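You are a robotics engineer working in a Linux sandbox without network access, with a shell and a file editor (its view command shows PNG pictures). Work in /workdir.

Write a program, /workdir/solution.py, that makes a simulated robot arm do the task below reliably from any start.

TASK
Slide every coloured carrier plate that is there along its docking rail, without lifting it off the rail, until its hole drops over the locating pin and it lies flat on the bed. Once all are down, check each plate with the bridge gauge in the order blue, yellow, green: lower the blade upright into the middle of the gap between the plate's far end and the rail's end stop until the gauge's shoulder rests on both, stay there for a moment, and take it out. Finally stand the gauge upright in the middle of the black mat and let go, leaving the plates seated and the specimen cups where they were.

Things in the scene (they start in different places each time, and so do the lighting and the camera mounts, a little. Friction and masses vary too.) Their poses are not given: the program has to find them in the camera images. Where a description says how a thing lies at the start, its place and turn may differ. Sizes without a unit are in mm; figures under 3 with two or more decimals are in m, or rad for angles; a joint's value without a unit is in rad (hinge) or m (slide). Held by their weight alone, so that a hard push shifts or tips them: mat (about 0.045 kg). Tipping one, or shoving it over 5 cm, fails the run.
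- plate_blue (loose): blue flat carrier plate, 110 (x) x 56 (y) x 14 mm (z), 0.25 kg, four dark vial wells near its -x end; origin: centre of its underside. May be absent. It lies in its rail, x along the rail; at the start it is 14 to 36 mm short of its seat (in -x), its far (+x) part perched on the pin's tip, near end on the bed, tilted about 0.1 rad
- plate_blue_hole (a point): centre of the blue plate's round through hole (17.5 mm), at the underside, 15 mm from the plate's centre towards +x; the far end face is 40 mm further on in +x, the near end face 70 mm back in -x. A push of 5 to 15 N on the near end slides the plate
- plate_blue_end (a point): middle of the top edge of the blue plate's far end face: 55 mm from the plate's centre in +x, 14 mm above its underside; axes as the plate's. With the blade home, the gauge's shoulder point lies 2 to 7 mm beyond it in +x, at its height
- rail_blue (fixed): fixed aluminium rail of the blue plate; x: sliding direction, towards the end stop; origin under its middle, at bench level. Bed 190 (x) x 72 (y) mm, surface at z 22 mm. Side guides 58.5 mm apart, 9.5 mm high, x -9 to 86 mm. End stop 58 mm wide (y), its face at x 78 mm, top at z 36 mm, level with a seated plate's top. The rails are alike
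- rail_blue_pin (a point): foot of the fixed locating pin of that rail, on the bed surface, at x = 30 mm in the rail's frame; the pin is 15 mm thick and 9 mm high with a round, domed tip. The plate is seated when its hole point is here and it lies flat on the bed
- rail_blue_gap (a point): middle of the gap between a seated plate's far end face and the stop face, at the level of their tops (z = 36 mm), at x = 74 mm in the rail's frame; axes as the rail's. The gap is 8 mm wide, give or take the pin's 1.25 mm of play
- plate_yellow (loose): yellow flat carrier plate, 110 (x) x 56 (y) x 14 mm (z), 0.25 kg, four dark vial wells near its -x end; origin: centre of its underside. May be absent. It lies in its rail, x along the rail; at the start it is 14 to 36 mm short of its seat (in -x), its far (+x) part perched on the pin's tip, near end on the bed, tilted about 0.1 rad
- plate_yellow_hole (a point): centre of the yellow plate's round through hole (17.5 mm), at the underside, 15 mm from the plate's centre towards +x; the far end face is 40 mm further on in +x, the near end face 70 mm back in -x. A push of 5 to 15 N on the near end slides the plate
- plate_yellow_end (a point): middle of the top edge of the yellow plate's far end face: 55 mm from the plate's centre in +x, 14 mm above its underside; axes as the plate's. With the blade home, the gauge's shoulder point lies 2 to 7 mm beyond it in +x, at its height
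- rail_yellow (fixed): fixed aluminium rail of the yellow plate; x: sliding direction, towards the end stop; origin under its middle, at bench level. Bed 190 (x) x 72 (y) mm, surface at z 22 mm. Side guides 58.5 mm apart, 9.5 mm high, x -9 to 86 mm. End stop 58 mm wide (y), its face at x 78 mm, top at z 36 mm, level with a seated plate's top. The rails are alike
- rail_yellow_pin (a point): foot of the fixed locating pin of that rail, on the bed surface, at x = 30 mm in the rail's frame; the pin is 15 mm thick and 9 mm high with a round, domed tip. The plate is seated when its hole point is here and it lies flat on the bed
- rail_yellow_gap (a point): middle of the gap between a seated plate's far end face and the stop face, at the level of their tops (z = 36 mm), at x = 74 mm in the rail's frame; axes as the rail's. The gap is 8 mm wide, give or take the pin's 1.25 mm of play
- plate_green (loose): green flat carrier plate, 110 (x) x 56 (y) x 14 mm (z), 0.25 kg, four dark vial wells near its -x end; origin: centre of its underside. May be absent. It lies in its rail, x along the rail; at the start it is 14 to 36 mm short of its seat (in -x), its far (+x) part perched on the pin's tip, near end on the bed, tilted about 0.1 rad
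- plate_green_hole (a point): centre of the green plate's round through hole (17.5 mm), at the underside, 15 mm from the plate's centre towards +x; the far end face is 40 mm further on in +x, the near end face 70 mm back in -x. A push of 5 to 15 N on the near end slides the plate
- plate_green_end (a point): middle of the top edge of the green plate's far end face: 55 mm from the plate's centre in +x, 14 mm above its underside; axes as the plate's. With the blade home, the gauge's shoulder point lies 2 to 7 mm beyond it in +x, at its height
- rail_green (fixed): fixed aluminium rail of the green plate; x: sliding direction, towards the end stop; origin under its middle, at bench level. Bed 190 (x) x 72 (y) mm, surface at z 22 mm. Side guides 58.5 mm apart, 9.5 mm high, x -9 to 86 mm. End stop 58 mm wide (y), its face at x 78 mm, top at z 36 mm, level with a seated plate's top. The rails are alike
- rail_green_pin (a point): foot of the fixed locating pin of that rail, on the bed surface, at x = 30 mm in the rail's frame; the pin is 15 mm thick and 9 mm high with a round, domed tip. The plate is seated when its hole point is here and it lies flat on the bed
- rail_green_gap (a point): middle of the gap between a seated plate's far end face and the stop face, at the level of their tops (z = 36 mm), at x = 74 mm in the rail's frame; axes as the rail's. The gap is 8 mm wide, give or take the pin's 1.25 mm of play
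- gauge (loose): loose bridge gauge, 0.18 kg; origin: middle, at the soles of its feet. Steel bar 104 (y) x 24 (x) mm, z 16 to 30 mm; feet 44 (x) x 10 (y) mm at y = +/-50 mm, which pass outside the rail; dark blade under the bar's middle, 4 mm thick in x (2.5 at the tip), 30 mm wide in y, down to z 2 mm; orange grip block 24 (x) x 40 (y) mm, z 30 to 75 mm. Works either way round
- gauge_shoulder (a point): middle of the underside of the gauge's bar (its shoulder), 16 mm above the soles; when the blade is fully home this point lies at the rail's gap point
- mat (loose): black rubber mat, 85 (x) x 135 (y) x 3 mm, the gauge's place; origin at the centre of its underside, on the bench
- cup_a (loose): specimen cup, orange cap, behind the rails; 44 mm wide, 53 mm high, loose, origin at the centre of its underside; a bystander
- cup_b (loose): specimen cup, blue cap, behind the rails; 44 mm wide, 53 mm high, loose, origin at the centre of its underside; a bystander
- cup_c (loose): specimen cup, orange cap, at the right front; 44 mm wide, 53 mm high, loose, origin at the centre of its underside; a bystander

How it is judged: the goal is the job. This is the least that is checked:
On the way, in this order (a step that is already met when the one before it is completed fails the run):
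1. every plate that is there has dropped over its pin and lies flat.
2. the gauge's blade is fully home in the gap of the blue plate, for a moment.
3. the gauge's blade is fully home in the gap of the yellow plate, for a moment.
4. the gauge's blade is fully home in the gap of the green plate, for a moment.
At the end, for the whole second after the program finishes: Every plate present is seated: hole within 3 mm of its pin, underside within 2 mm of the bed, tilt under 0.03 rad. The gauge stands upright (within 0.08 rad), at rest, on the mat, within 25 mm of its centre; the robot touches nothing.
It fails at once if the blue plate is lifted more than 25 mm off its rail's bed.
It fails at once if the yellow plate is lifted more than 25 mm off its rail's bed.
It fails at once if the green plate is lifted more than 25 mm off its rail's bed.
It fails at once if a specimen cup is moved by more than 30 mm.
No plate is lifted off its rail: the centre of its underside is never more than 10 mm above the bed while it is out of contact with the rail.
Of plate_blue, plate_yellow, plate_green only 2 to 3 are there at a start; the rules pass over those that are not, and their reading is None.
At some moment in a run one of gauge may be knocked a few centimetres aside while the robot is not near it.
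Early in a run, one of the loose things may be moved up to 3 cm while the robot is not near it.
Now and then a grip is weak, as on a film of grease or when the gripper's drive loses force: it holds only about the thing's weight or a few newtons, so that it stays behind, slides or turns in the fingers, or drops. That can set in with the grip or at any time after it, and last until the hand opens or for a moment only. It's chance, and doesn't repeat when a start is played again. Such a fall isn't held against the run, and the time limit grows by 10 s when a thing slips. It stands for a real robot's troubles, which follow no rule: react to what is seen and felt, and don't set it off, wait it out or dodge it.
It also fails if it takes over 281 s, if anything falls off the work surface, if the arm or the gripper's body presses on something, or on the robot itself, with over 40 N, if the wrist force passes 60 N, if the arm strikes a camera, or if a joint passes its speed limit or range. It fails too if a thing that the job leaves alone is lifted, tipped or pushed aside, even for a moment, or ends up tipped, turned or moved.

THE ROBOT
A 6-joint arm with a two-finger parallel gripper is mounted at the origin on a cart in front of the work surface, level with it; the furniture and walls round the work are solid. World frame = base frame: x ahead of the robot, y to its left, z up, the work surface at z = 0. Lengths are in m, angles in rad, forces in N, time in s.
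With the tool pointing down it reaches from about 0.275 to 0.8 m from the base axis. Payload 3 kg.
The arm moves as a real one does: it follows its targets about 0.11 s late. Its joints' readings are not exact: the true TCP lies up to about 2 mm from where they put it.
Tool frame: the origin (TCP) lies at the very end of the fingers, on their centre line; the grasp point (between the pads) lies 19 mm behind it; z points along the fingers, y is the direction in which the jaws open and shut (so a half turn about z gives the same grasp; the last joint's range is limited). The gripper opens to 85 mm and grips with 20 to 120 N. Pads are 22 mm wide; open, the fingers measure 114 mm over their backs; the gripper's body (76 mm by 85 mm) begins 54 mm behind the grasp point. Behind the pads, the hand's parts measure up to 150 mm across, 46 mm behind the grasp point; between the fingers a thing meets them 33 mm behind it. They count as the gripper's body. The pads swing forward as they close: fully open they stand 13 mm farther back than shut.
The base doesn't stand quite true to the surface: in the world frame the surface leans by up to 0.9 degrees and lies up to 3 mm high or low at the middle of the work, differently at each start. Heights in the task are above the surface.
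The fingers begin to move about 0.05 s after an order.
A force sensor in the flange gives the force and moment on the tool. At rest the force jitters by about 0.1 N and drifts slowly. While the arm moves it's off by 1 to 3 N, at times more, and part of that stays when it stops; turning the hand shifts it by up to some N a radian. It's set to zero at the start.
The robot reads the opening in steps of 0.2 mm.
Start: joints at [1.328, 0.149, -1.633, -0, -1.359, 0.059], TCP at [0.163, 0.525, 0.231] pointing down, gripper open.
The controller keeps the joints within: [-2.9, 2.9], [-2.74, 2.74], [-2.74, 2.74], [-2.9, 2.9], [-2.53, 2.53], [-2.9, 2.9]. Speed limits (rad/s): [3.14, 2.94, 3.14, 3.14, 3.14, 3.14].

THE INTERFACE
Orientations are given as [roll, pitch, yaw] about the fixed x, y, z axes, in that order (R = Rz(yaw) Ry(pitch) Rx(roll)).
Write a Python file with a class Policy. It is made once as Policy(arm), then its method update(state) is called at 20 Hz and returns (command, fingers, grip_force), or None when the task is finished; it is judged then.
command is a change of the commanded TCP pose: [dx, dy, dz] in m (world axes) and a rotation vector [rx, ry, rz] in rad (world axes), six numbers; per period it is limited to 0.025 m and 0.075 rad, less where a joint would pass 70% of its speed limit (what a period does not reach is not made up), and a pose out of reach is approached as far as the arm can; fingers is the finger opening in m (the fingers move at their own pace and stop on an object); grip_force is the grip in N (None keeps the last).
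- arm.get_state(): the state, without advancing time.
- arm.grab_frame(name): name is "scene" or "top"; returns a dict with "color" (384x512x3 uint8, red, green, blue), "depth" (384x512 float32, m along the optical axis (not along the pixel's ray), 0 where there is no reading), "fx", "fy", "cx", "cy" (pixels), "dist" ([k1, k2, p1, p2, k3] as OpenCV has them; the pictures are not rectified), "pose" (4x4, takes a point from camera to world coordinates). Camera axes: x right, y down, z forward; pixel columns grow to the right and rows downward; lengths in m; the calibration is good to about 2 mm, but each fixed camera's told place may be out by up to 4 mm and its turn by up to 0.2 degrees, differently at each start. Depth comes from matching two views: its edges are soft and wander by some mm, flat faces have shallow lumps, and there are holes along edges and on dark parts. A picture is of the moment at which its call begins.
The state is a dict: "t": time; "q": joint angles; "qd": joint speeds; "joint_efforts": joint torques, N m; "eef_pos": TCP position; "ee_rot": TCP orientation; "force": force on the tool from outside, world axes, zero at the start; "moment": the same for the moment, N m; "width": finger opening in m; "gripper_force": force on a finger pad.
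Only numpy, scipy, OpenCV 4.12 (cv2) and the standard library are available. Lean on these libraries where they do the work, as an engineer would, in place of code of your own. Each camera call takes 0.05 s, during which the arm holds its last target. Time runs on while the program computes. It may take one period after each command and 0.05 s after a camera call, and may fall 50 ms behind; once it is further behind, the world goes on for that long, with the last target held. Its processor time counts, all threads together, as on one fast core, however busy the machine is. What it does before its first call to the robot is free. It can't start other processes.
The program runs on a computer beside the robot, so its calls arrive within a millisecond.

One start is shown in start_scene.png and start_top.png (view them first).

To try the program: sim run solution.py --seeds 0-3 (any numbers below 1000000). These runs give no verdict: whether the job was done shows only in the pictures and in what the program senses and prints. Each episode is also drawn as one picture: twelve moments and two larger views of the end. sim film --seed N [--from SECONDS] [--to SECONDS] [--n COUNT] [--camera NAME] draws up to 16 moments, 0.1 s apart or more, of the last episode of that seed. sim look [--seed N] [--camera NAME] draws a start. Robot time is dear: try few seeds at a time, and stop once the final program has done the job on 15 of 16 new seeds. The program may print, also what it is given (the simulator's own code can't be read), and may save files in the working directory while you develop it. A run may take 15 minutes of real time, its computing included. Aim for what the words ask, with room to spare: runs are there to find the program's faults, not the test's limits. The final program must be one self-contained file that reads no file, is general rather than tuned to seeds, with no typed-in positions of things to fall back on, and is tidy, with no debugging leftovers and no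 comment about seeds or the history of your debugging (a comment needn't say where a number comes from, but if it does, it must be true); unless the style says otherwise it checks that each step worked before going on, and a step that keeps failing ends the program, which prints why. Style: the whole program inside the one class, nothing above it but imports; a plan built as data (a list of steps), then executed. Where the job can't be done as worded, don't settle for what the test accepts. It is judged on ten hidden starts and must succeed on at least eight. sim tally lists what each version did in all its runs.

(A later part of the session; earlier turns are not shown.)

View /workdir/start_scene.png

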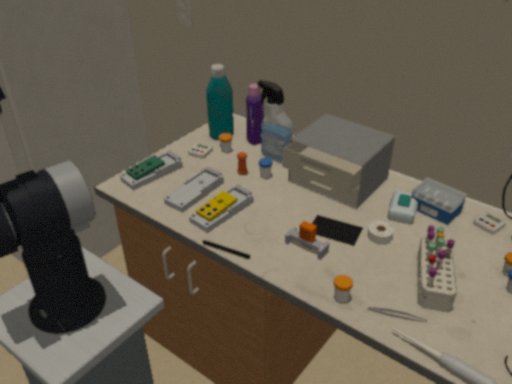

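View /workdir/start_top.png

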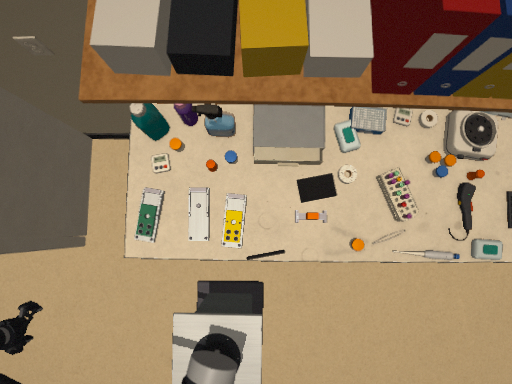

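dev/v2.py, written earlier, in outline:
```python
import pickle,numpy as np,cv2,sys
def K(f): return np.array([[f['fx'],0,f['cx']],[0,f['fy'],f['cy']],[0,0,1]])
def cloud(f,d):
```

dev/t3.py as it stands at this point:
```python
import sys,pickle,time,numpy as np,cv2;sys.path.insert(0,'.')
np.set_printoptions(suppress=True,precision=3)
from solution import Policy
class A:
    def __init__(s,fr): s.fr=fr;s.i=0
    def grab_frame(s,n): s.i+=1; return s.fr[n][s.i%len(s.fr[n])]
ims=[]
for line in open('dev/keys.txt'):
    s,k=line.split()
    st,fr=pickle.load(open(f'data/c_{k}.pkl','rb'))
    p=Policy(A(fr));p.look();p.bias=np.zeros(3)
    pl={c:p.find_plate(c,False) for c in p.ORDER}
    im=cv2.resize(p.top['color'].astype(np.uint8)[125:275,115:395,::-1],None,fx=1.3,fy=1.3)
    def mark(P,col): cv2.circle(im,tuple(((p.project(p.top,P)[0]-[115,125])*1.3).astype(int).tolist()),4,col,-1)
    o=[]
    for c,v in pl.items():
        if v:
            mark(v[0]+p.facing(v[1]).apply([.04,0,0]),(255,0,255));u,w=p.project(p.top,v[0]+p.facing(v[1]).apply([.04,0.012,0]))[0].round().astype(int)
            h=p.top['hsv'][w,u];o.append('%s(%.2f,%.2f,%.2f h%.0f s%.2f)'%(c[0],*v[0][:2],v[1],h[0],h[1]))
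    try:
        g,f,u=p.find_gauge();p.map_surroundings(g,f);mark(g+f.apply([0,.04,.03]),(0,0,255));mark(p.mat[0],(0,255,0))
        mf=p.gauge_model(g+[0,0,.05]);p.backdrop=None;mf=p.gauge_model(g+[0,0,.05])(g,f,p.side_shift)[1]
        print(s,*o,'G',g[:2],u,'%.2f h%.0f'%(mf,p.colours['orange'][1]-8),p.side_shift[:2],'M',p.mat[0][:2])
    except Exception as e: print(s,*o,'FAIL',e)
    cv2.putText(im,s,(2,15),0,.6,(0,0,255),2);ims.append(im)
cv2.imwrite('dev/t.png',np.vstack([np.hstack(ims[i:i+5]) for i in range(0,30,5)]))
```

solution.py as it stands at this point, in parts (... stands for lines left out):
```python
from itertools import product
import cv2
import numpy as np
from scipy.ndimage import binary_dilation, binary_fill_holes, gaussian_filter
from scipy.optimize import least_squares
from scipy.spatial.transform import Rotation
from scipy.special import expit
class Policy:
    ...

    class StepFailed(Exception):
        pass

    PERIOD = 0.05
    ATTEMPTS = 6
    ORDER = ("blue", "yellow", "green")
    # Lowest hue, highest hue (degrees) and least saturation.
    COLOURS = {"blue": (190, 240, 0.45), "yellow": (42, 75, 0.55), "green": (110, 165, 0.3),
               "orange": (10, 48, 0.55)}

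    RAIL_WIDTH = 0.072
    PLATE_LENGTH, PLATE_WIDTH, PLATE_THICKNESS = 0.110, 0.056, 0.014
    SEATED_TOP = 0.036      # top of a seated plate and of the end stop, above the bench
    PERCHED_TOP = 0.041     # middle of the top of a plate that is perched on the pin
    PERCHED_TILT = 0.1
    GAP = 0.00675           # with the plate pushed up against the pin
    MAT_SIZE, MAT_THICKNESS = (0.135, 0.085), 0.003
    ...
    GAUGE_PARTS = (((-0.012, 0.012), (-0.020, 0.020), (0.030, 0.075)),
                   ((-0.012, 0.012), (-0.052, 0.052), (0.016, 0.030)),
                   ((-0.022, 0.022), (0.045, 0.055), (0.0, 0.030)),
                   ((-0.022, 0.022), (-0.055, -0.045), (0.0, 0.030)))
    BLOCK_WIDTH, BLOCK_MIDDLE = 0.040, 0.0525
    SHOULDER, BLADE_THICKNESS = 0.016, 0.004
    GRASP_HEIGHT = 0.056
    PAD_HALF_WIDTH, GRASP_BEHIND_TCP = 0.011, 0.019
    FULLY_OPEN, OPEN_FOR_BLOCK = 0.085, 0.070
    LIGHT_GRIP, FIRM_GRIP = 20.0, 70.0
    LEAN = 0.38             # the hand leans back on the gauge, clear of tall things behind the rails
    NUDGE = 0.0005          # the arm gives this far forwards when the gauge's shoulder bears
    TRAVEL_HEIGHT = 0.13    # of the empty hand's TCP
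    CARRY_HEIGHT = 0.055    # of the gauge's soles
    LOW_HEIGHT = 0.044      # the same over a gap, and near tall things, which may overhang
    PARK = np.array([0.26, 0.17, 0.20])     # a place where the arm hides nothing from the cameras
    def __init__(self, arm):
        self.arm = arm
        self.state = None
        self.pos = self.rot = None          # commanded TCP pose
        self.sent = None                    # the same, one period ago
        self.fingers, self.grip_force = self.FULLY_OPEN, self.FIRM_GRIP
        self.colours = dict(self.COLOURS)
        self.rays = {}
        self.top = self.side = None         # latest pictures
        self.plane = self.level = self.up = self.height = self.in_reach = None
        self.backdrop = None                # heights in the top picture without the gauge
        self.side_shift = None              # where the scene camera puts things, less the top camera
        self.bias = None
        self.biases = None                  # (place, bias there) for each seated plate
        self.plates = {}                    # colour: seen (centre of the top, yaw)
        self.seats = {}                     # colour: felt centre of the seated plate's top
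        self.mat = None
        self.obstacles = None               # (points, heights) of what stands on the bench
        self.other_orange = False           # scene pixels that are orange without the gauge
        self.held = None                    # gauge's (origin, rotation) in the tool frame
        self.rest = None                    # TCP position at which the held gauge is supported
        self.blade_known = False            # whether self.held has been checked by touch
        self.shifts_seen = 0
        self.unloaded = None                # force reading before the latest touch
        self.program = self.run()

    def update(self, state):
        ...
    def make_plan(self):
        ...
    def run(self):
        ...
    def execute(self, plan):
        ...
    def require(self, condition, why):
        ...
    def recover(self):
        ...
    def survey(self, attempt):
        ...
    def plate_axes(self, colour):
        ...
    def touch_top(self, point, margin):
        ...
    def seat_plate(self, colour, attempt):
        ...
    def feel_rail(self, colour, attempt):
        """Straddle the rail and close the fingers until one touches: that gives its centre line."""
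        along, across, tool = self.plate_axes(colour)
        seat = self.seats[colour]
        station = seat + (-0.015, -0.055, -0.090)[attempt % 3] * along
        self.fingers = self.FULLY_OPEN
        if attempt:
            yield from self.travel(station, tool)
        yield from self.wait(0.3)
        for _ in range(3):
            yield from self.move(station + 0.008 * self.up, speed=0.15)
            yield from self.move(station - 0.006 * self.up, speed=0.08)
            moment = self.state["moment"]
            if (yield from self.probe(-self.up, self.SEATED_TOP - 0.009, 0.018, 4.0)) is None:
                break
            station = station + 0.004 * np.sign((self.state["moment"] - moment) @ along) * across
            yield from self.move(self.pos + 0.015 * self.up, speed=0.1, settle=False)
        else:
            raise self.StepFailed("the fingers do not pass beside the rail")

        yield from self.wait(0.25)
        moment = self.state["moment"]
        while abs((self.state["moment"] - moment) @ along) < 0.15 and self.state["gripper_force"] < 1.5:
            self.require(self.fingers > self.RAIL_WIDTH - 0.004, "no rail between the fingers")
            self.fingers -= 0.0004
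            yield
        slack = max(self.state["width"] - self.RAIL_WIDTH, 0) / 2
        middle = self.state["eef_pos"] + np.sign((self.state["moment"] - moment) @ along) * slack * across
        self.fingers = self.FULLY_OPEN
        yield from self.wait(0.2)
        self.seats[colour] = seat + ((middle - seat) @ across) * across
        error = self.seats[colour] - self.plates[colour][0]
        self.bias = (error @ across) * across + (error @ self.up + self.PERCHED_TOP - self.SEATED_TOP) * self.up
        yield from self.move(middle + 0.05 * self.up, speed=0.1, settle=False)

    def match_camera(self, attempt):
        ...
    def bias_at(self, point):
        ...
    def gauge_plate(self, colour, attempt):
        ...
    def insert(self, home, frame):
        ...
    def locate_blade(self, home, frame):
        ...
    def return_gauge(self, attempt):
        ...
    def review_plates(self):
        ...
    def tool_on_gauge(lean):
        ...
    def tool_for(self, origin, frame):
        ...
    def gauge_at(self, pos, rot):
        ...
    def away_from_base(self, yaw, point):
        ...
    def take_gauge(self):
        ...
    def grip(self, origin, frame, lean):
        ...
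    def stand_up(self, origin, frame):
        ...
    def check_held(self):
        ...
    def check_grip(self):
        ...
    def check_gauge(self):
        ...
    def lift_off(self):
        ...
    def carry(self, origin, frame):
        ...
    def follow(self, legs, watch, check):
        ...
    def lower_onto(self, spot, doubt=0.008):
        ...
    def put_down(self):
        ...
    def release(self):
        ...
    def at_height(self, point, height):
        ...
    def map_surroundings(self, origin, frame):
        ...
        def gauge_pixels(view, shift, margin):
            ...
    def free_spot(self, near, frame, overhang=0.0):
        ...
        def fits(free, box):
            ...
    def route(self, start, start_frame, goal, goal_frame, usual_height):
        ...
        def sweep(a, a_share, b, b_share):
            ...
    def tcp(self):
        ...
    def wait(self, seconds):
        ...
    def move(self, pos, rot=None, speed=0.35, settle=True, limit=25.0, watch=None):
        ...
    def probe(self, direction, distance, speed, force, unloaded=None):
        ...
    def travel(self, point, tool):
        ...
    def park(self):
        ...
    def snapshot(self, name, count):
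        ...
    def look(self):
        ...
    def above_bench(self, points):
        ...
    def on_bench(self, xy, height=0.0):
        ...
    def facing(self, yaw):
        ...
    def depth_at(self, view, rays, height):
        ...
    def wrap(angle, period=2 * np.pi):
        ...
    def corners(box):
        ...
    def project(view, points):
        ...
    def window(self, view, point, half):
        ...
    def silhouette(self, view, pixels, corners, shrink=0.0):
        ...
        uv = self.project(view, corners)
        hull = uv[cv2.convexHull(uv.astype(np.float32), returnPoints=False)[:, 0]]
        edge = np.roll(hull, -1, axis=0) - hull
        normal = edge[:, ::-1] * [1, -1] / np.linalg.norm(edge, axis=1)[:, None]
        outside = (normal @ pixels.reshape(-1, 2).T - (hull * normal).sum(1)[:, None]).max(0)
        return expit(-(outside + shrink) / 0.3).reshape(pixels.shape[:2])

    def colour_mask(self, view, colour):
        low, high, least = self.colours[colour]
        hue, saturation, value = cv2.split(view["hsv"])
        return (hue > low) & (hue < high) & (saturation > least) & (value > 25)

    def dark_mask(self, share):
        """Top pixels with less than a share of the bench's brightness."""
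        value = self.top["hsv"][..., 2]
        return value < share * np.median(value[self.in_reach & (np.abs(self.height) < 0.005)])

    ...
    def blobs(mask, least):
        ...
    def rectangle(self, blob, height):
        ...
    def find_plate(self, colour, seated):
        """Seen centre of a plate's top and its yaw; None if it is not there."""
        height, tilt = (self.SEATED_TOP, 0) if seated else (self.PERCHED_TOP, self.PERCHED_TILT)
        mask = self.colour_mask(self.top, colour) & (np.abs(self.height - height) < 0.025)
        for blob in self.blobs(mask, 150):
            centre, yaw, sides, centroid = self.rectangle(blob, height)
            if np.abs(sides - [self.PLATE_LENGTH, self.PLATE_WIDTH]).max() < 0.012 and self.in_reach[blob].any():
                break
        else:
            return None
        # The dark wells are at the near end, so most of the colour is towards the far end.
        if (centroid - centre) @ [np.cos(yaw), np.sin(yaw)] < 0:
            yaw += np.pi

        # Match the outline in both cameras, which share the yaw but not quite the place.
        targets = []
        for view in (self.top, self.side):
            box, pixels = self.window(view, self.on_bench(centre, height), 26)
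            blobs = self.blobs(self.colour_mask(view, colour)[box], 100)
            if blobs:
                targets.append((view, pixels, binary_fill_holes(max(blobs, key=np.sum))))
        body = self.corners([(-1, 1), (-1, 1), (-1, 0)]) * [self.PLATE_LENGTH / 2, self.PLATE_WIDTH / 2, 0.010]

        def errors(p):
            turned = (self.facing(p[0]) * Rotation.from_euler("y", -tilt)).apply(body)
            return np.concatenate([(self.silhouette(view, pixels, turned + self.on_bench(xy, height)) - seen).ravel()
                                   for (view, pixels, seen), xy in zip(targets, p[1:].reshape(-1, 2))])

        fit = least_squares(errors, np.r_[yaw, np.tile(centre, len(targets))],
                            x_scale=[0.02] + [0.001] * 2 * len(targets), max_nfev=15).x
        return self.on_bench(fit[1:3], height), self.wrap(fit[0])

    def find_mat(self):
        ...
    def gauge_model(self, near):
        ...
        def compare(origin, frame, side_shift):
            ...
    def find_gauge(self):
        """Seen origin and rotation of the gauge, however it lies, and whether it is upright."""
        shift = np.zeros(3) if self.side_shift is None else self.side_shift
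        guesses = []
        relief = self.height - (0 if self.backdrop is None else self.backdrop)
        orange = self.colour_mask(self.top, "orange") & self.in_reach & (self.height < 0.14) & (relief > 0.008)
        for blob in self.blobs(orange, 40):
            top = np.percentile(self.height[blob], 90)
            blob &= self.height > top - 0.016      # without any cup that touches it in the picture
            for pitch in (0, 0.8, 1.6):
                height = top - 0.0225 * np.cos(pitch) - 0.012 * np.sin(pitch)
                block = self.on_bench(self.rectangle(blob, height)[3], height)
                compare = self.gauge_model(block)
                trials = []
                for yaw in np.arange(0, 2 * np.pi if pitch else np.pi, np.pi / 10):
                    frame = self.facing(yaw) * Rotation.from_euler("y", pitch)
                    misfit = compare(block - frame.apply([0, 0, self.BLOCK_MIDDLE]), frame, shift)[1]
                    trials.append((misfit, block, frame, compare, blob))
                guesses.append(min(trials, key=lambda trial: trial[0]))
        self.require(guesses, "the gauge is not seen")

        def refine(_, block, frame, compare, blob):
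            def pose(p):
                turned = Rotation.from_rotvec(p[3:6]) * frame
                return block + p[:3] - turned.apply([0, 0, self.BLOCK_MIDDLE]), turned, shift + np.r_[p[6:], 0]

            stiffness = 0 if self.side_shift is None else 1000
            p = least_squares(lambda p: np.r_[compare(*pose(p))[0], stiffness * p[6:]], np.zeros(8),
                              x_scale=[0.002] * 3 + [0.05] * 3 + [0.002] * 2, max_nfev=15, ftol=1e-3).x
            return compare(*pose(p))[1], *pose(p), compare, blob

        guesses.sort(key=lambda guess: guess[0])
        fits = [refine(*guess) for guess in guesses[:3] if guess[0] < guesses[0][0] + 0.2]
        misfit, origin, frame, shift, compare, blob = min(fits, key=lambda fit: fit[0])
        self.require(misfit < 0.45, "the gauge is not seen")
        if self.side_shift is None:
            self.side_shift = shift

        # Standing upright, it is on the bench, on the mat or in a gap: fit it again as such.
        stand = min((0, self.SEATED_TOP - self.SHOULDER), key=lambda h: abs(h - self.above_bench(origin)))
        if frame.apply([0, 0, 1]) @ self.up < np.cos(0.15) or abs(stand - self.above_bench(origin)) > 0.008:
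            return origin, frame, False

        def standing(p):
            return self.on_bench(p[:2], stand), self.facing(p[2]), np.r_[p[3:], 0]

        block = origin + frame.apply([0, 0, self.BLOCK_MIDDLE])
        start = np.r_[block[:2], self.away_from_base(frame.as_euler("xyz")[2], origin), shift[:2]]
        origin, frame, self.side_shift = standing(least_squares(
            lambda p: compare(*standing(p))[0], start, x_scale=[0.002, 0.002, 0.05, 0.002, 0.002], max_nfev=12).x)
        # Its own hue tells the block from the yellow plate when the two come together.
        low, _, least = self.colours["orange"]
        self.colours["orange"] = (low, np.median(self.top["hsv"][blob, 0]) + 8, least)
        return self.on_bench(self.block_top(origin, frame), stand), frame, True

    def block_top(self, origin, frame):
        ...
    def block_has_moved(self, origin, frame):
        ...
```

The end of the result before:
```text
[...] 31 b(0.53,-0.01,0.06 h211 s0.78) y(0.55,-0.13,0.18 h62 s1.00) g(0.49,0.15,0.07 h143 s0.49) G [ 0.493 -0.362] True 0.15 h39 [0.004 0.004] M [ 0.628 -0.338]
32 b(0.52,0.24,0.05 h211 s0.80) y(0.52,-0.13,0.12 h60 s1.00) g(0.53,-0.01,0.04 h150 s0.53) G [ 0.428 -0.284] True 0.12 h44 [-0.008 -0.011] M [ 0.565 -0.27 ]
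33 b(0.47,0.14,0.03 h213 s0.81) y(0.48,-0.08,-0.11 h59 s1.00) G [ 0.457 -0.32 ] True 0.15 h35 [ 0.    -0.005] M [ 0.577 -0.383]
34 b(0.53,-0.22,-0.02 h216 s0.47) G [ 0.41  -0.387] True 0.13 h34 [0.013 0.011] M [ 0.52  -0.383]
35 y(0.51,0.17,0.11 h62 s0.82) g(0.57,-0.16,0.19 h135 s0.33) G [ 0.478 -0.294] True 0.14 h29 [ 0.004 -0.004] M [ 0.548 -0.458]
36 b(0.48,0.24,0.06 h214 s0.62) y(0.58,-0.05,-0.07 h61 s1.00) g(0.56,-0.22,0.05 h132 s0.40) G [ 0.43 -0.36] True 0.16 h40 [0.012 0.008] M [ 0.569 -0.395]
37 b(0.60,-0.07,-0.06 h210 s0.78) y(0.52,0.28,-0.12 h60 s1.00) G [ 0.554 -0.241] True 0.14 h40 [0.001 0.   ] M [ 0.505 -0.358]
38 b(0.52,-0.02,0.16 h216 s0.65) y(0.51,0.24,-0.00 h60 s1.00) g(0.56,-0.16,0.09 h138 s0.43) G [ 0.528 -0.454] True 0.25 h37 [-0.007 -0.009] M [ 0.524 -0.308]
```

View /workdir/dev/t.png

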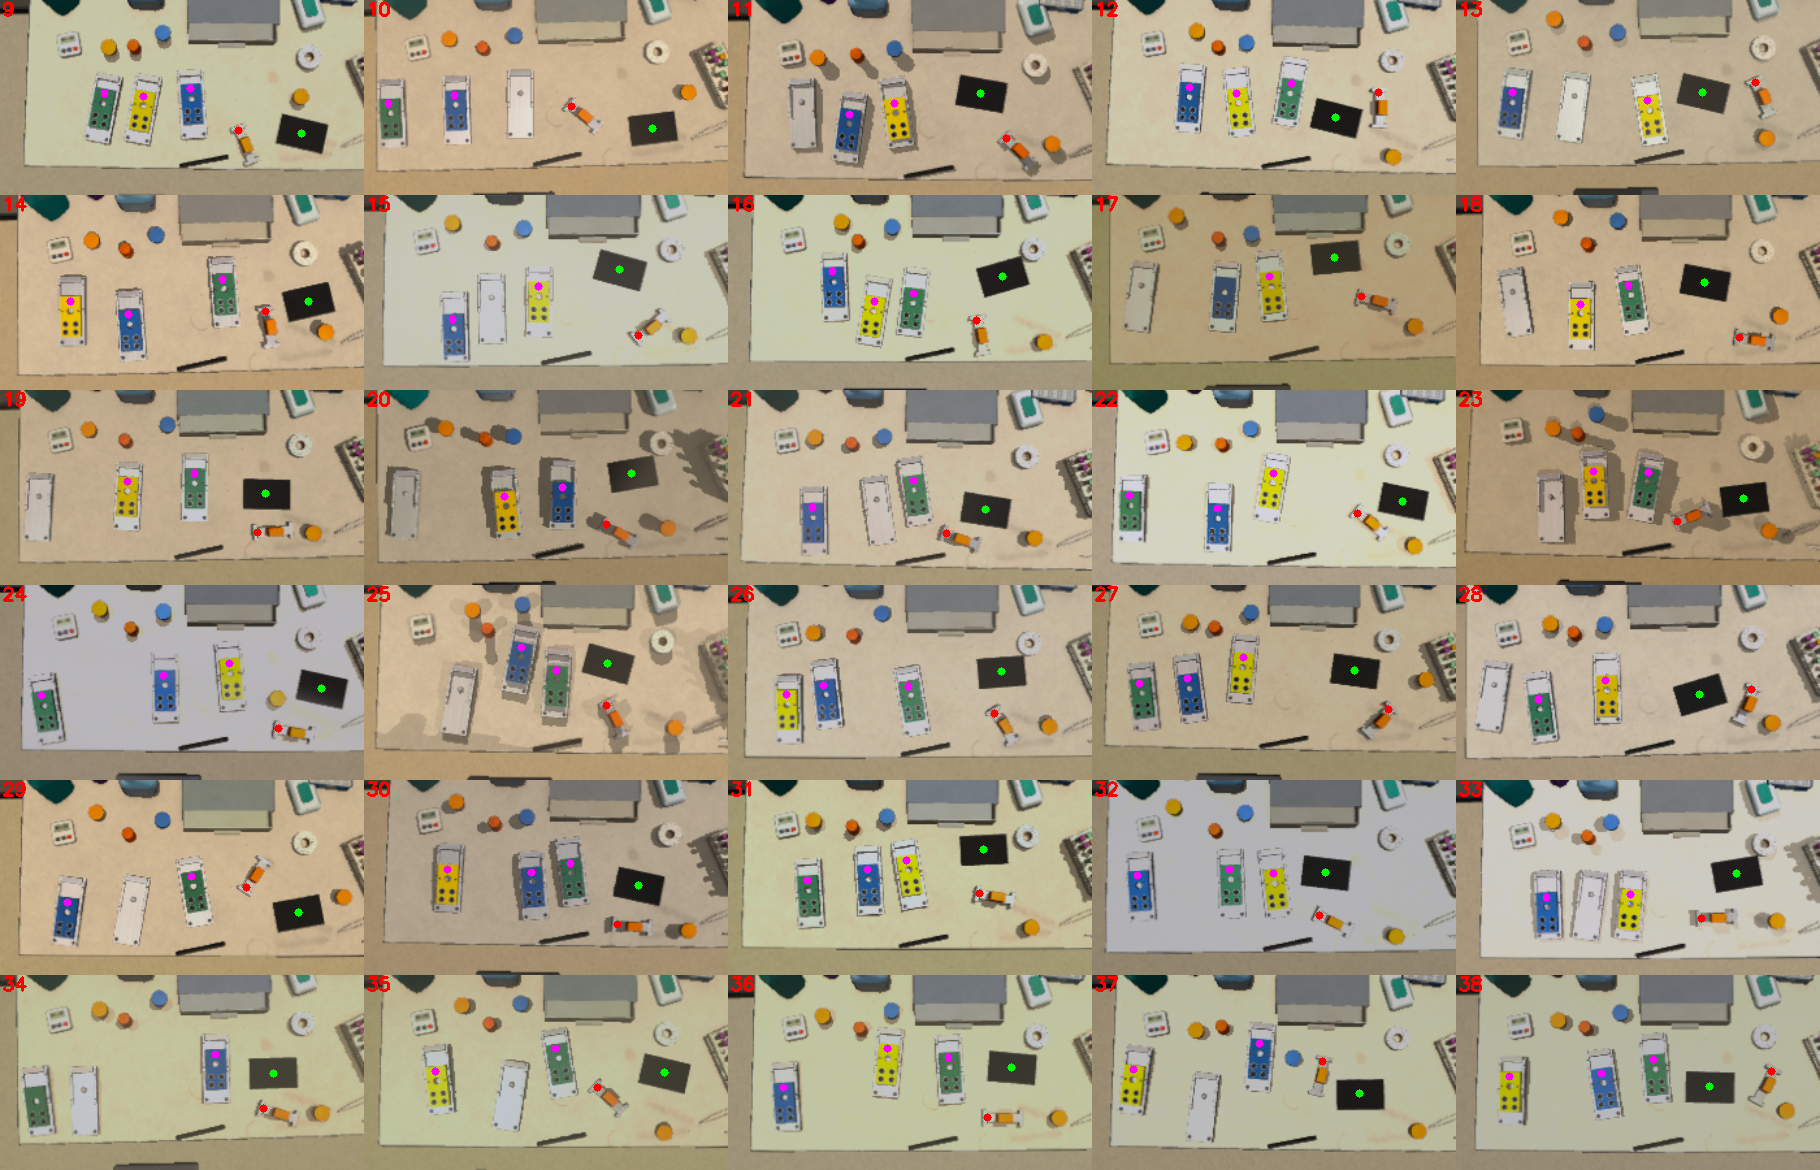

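```bash
cd /workdir; python3 - <<'E'
s=open('solution.py').read()
def rep(a,b):
    global s
    assert s.count(a)==1,(s.count(a),a)
    s=s.replace(a,b)
def block(a,b,new):
    global s
    i=s.index(a);j=s.index(b,i);s=s[:i]+new+s[j:]
block('    # Lowest hue','    RAIL_WIDTH','''    HUES = {"blue": (185, 255), "yellow": (38, 80), "green": (95, 180), "orange": (8, 55)}     # degrees

''')
rep('self.colours = dict(self.COLOURS)','self.hues = dict(self.HUES)         # narrowed once the lighting is known')
rep('''    def colour_mask(self, view, colour):
        low, high, least = self.colours[colour]
        hue, saturation, value = cv2.split(view["hsv"])
        return (hue > low) & (hue < high) & (saturation > least) & (value > 25)
''','''    def colour_mask(self, view, colour, least=0.55):
        """Pixels of a colour's hue with at least some saturation."""
        low, high = self.hues[colour]
        hue, saturation, value = cv2.split(view["hsv"])
        return (hue > low) & (hue < high) & (saturation > least) & (value > 25)
''')
block('        mask = self.colour_mask(self.top, colour) & (np.abs','        # The dark wells','''        raised = np.abs(self.height - height) < 0.025
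        found = []
        for least in (0.12, 0.2, 0.3, 0.42, 0.55, 0.7):     # glare washes the colours out
            for blob in self.blobs(self.colour_mask(self.top, colour, least) & raised, 150):
                centre, yaw, sides, centroid = self.rectangle(blob, height)
                error = np.abs(sides - [self.PLATE_LENGTH, self.PLATE_WIDTH]).max()
                if error < 0.012 and self.in_reach[blob].any():
                    found.append((error, centre, yaw, centroid, blob))
        if not found:
            return None
        _, centre, yaw, centroid, blob = min(found, key=lambda plate: plate[0])
        rays = self.top["rays"][blob]
        surface = self.top["eye"] + rays * self.depth_at(self.top, rays, height)[:, None]
        if colour == "yellow":
            hue = np.median(self.top["hsv"][blob, 0])
            self.hues["yellow"] = (hue - 10, hue + 15)
            self.hues["orange"] = (self.hues["orange"][0], min(self.hues["orange"][1], hue - 8))
''')
rep('''            blobs = self.blobs(self.colour_mask(view, colour)[box], 100)
''','''            u, v = self.project(view, surface).round().astype(int).T
            usual = np.percentile(view["hsv"][v, u, 1], 65)
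            blobs = self.blobs(self.colour_mask(view, colour, 0.62 * usual)[box], 100)
''')
rep('''        # Its own hue tells the block from the yellow plate when the two come together.
        low, _, least = self.colours["orange"]
        self.colours["orange"] = (low, np.median(self.top["hsv"][blob, 0]) + 8, least)
''','''        self.hues["orange"] = (self.hues["orange"][0], np.median(self.top["hsv"][blob, 0]) + 8)
''')
open('solution.py','w').write(s)
t=open('dev/t3.py').read()
t=t.replace("p.colours['orange'][1]-8","p.hues['orange'][1]-8")
t=t.replace("'M',p.mat[0][:2])","""'sat',*['%.2f/%.2f'%(v['hsv'][tuple(p.project(v,g+sh+[0,0,z])[0].round().astype(int)[::-1])][1],np.percentile(v['hsv'][p.window(v,g,30)[0]][...,1],70)) for v,sh,z in((p.top,0,.075),(p.side,p.side_shift,.055))])""")
t=t.replace("o.append('%s(%.2f,%.2f,%.2f h%.0f s%.2f)'%(c[0],*v[0][:2],v[1],h[0],h[1]))","o.append('%s(%.3f,%.3f,%.3f)'%(c[0],*v[0][:2],v[1]))")
t=t[:t.index("cv2.imwrite")]+"cv2.imwrite('dev/t.png',np.vstack([np.hstack(big[i:i+3]) for i in (0,3)]))\n"
t=t.replace("ims=[]","ims=[];big=[]").replace("    o=[]\n","""    o=[]
    if s in('25','37','35','36','31','17'):
        from v2 import proj
        X,Y=np.meshgrid(np.arange(.76,.5,-.0005),np.arange(.02,-.28,-.0005),indexing='ij')
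        b=cv2.remap(p.top['color'].astype(np.uint8)[...,::-1],proj(p.top,np.dstack([X,Y,X*0+.036])),None,cv2.INTER_CUBIC)
        cv2.putText(b,s,(2,15),0,.6,(0,0,255),2)
        for z in np.arange(.6,.74,.02): cv2.line(b,(0,int((.76-z)*2000)),(600,int((.76-z)*2000)),(0,200,0));cv2.putText(b,'%.2f'%z,(0,int((.76-z)*2000)),0,.4,(0,0,255))
        big.append(b)
""")
open('dev/t3.py','w').write(t)
E
OMP_NUM_THREADS=1 python3 dev/t3.py
```

View /workdir/dev/t.png

```text
9 b(0.530,-0.131,0.082) y(0.509,0.007,-0.171) g(0.514,0.118,-0.175) G [ 0.42  -0.277] True 0.17 h40 [-0.001  0.006] sat 0.97/0.20 0.97/0.13
10 b(0.511,0.111,0.008) g(0.494,0.294,0.027) G [ 0.486 -0.242] True 0.13 h29 [0.012 0.009] sat 0.89/0.28 0.77/0.20
11 b(0.473,0.049,-0.121) y(0.503,-0.081,0.166) G [ 0.422 -0.407] True 0.26 h26 [-0.003 -0.003] sat 1.00/0.25 0.96/0.17
12 b(0.526,0.109,-0.056) y(0.512,-0.030,0.137) g(0.542,-0.168,-0.145) G [ 0.524 -0.419] True 0.31 h38 [ 0.004 -0.004] sat 1.00/0.21 1.00/0.13
13 b(0.510,0.235,-0.162) y(0.481,-0.145,0.149) G [ 0.526 -0.448] True 0.20 h30 [0.001 0.001] sat 0.90/0.22 1.00/0.14
14 b(0.460,0.027,0.048) y(0.500,0.187,-0.007) g(0.551,-0.229,0.052) G [ 0.46  -0.346] True 0.16 h31 [0.003 0.003] sat 1.00/0.27 0.74/0.17
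15 b(0.430,0.137,0.020) y(0.516,-0.093,-0.023) G [ 0.448 -0.392] True 0.27 h42 [ 0.    -0.005] sat 0.70/0.12 0.95/0.12
16 b(0.552,0.096,0.047) y(0.471,-0.012,-0.176) g(0.492,-0.122,-0.128) G [ 0.419 -0.31 ] True 0.13 h37 [0.006 0.006] sat 1.00/0.17 1.00/0.14
17 b(0.518,0.021,-0.103) y(0.530,-0.110,0.094) G [ 0.501 -0.393] True 0.17 h28 [0.011 0.003] sat 0.91/0.33 0.98/0.24
18 y(0.474,0.053,-0.011) g(0.525,-0.087,0.161) G [ 0.413 -0.425] True 0.17 h29 [ 0.007 -0.004] sat 1.00/0.28 0.79/0.19
19 y(0.526,0.032,-0.062) g(0.544,-0.155,-0.049) G [ 0.423 -0.368] True 0.16 h33 [-0.006 -0.004] sat 0.98/0.26 0.96/0.18
20 b(0.500,-0.183,-0.043) y(0.479,-0.028,0.068) G [ 0.413 -0.337] True 0.21 h26 [0.002 0.003] sat 0.84/0.26 0.97/0.16
21 b(0.464,0.135,0.046) g(0.546,-0.145,0.179) G [ 0.429 -0.271] True 0.19 h35 [-0.001  0.   ] sat 0.99/0.22 1.00/0.13
22 b(0.461,0.037,-0.019) y(0.561,-0.110,-0.166) g(0.493,0.282,-0.009) G [ 0.469 -0.382] True 0.19 h44 [-0.003 -0.003] sat 1.00/0.14 0.70/0.15
23 y(0.538,-0.021,0.076) g(0.538,-0.163,-0.154) G [ 0.464 -0.29 ] True 0.14 h25 [-0.006 -0.002] sat 1.00/0.32 0.75/0.22
24 b(0.506,-0.057,0.025) y(0.540,-0.236,0.097) g(0.451,0.270,0.168) G [ 0.396 -0.407] True 0.14 h43 [-0.002 -0.005] sat 1.00/0.20 1.00/0.10
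25 b(0.590,-0.059,-0.180) g(0.526,-0.163,-0.031) G [ 0.439 -0.325] True 0.20 h26 [0.003 0.002] sat 0.94/0.27 0.96/0.19
26 b(0.501,0.108,0.111) y(0.474,0.216,0.006) g(0.497,-0.127,0.173) G [ 0.428 -0.378] True 0.25 h36 [0.004 0.006] sat 0.85/0.20 0.97/0.12
27 b(0.497,0.092,0.157) y(0.557,-0.050,-0.076) g(0.481,0.223,0.136) G [ 0.435 -0.433] True 0.19 h31 [-0.015 -0.004] sat 1.00/0.25 1.00/0.15
28 y(0.507,-0.051,0.003) g(0.462,0.128,0.118) G [ 0.477 -0.43 ] True 0.14 h33 [-0.001 -0.002] sat 1.00/0.18 0.77/0.12
29 b(0.449,0.201,-0.130) g(0.521,-0.148,0.170) G [ 0.566 -0.316] True 0.11 h29 [ 0.014 -0.002] sat 1.00/0.29 1.00/0.18
30 b(0.502,-0.081,0.108) y(0.505,0.156,-0.038) g(0.528,-0.190,0.145) G [ 0.399 -0.357] True 0.23 h28 [0.016 0.013] sat 1.00/0.21 0.99/0.12
31 b(0.526,-0.014,0.069) y(0.551,-0.126,0.175) g(0.495,0.151,0.074) G [ 0.493 -0.362] True 0.15 h39 [0.004 0.004] sat 0.86/0.22 0.75/0.20
32 b(0.515,0.245,0.049) y(0.519,-0.127,0.121) g(0.530,-0.006,0.041) G [ 0.428 -0.284] True 0.12 h44 [-0.008 -0.011] sat 1.00/0.03 1.00/0.06
33 b(0.474,0.144,0.028) y(0.481,-0.083,-0.110) G [ 0.457 -0.32 ] True 0.15 h35 [ 0.    -0.005] sat 1.00/0.09 0.62/0.11
34 b(0.535,-0.220,-0.005) g(0.447,0.275,0.088) G [ 0.41  -0.387] True 0.13 h34 [0.013 0.011] sat 0.85/0.27 0.78/0.20
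35 y(0.508,0.172,0.107) g(0.572,-0.160,0.184) G [ 0.478 -0.294] True 0.14 h29 [ 0.004 -0.004] sat 0.79/0.20 1.00/0.20
36 b(0.474,0.236,0.054) y(0.579,-0.046,-0.083) g(0.556,-0.218,0.059) G [ 0.43 -0.36] True 0.16 h40 [0.012 0.008] sat 0.90/0.20 0.98/0.18
37 b(0.597,-0.071,-0.069) y(0.520,0.277,-0.115) G [ 0.554 -0.241] True 0.14 h40 [0.001 0.   ] sat 1.00/0.15 0.64/0.13
38 b(0.518,-0.018,0.161) y(0.509,0.237,-0.010) g(0.555,-0.157,0.091) G [ 0.528 -0.454] True 0.25 h37 [-0.007 -0.009] sat 0.91/0.15 1.00/0.14
```

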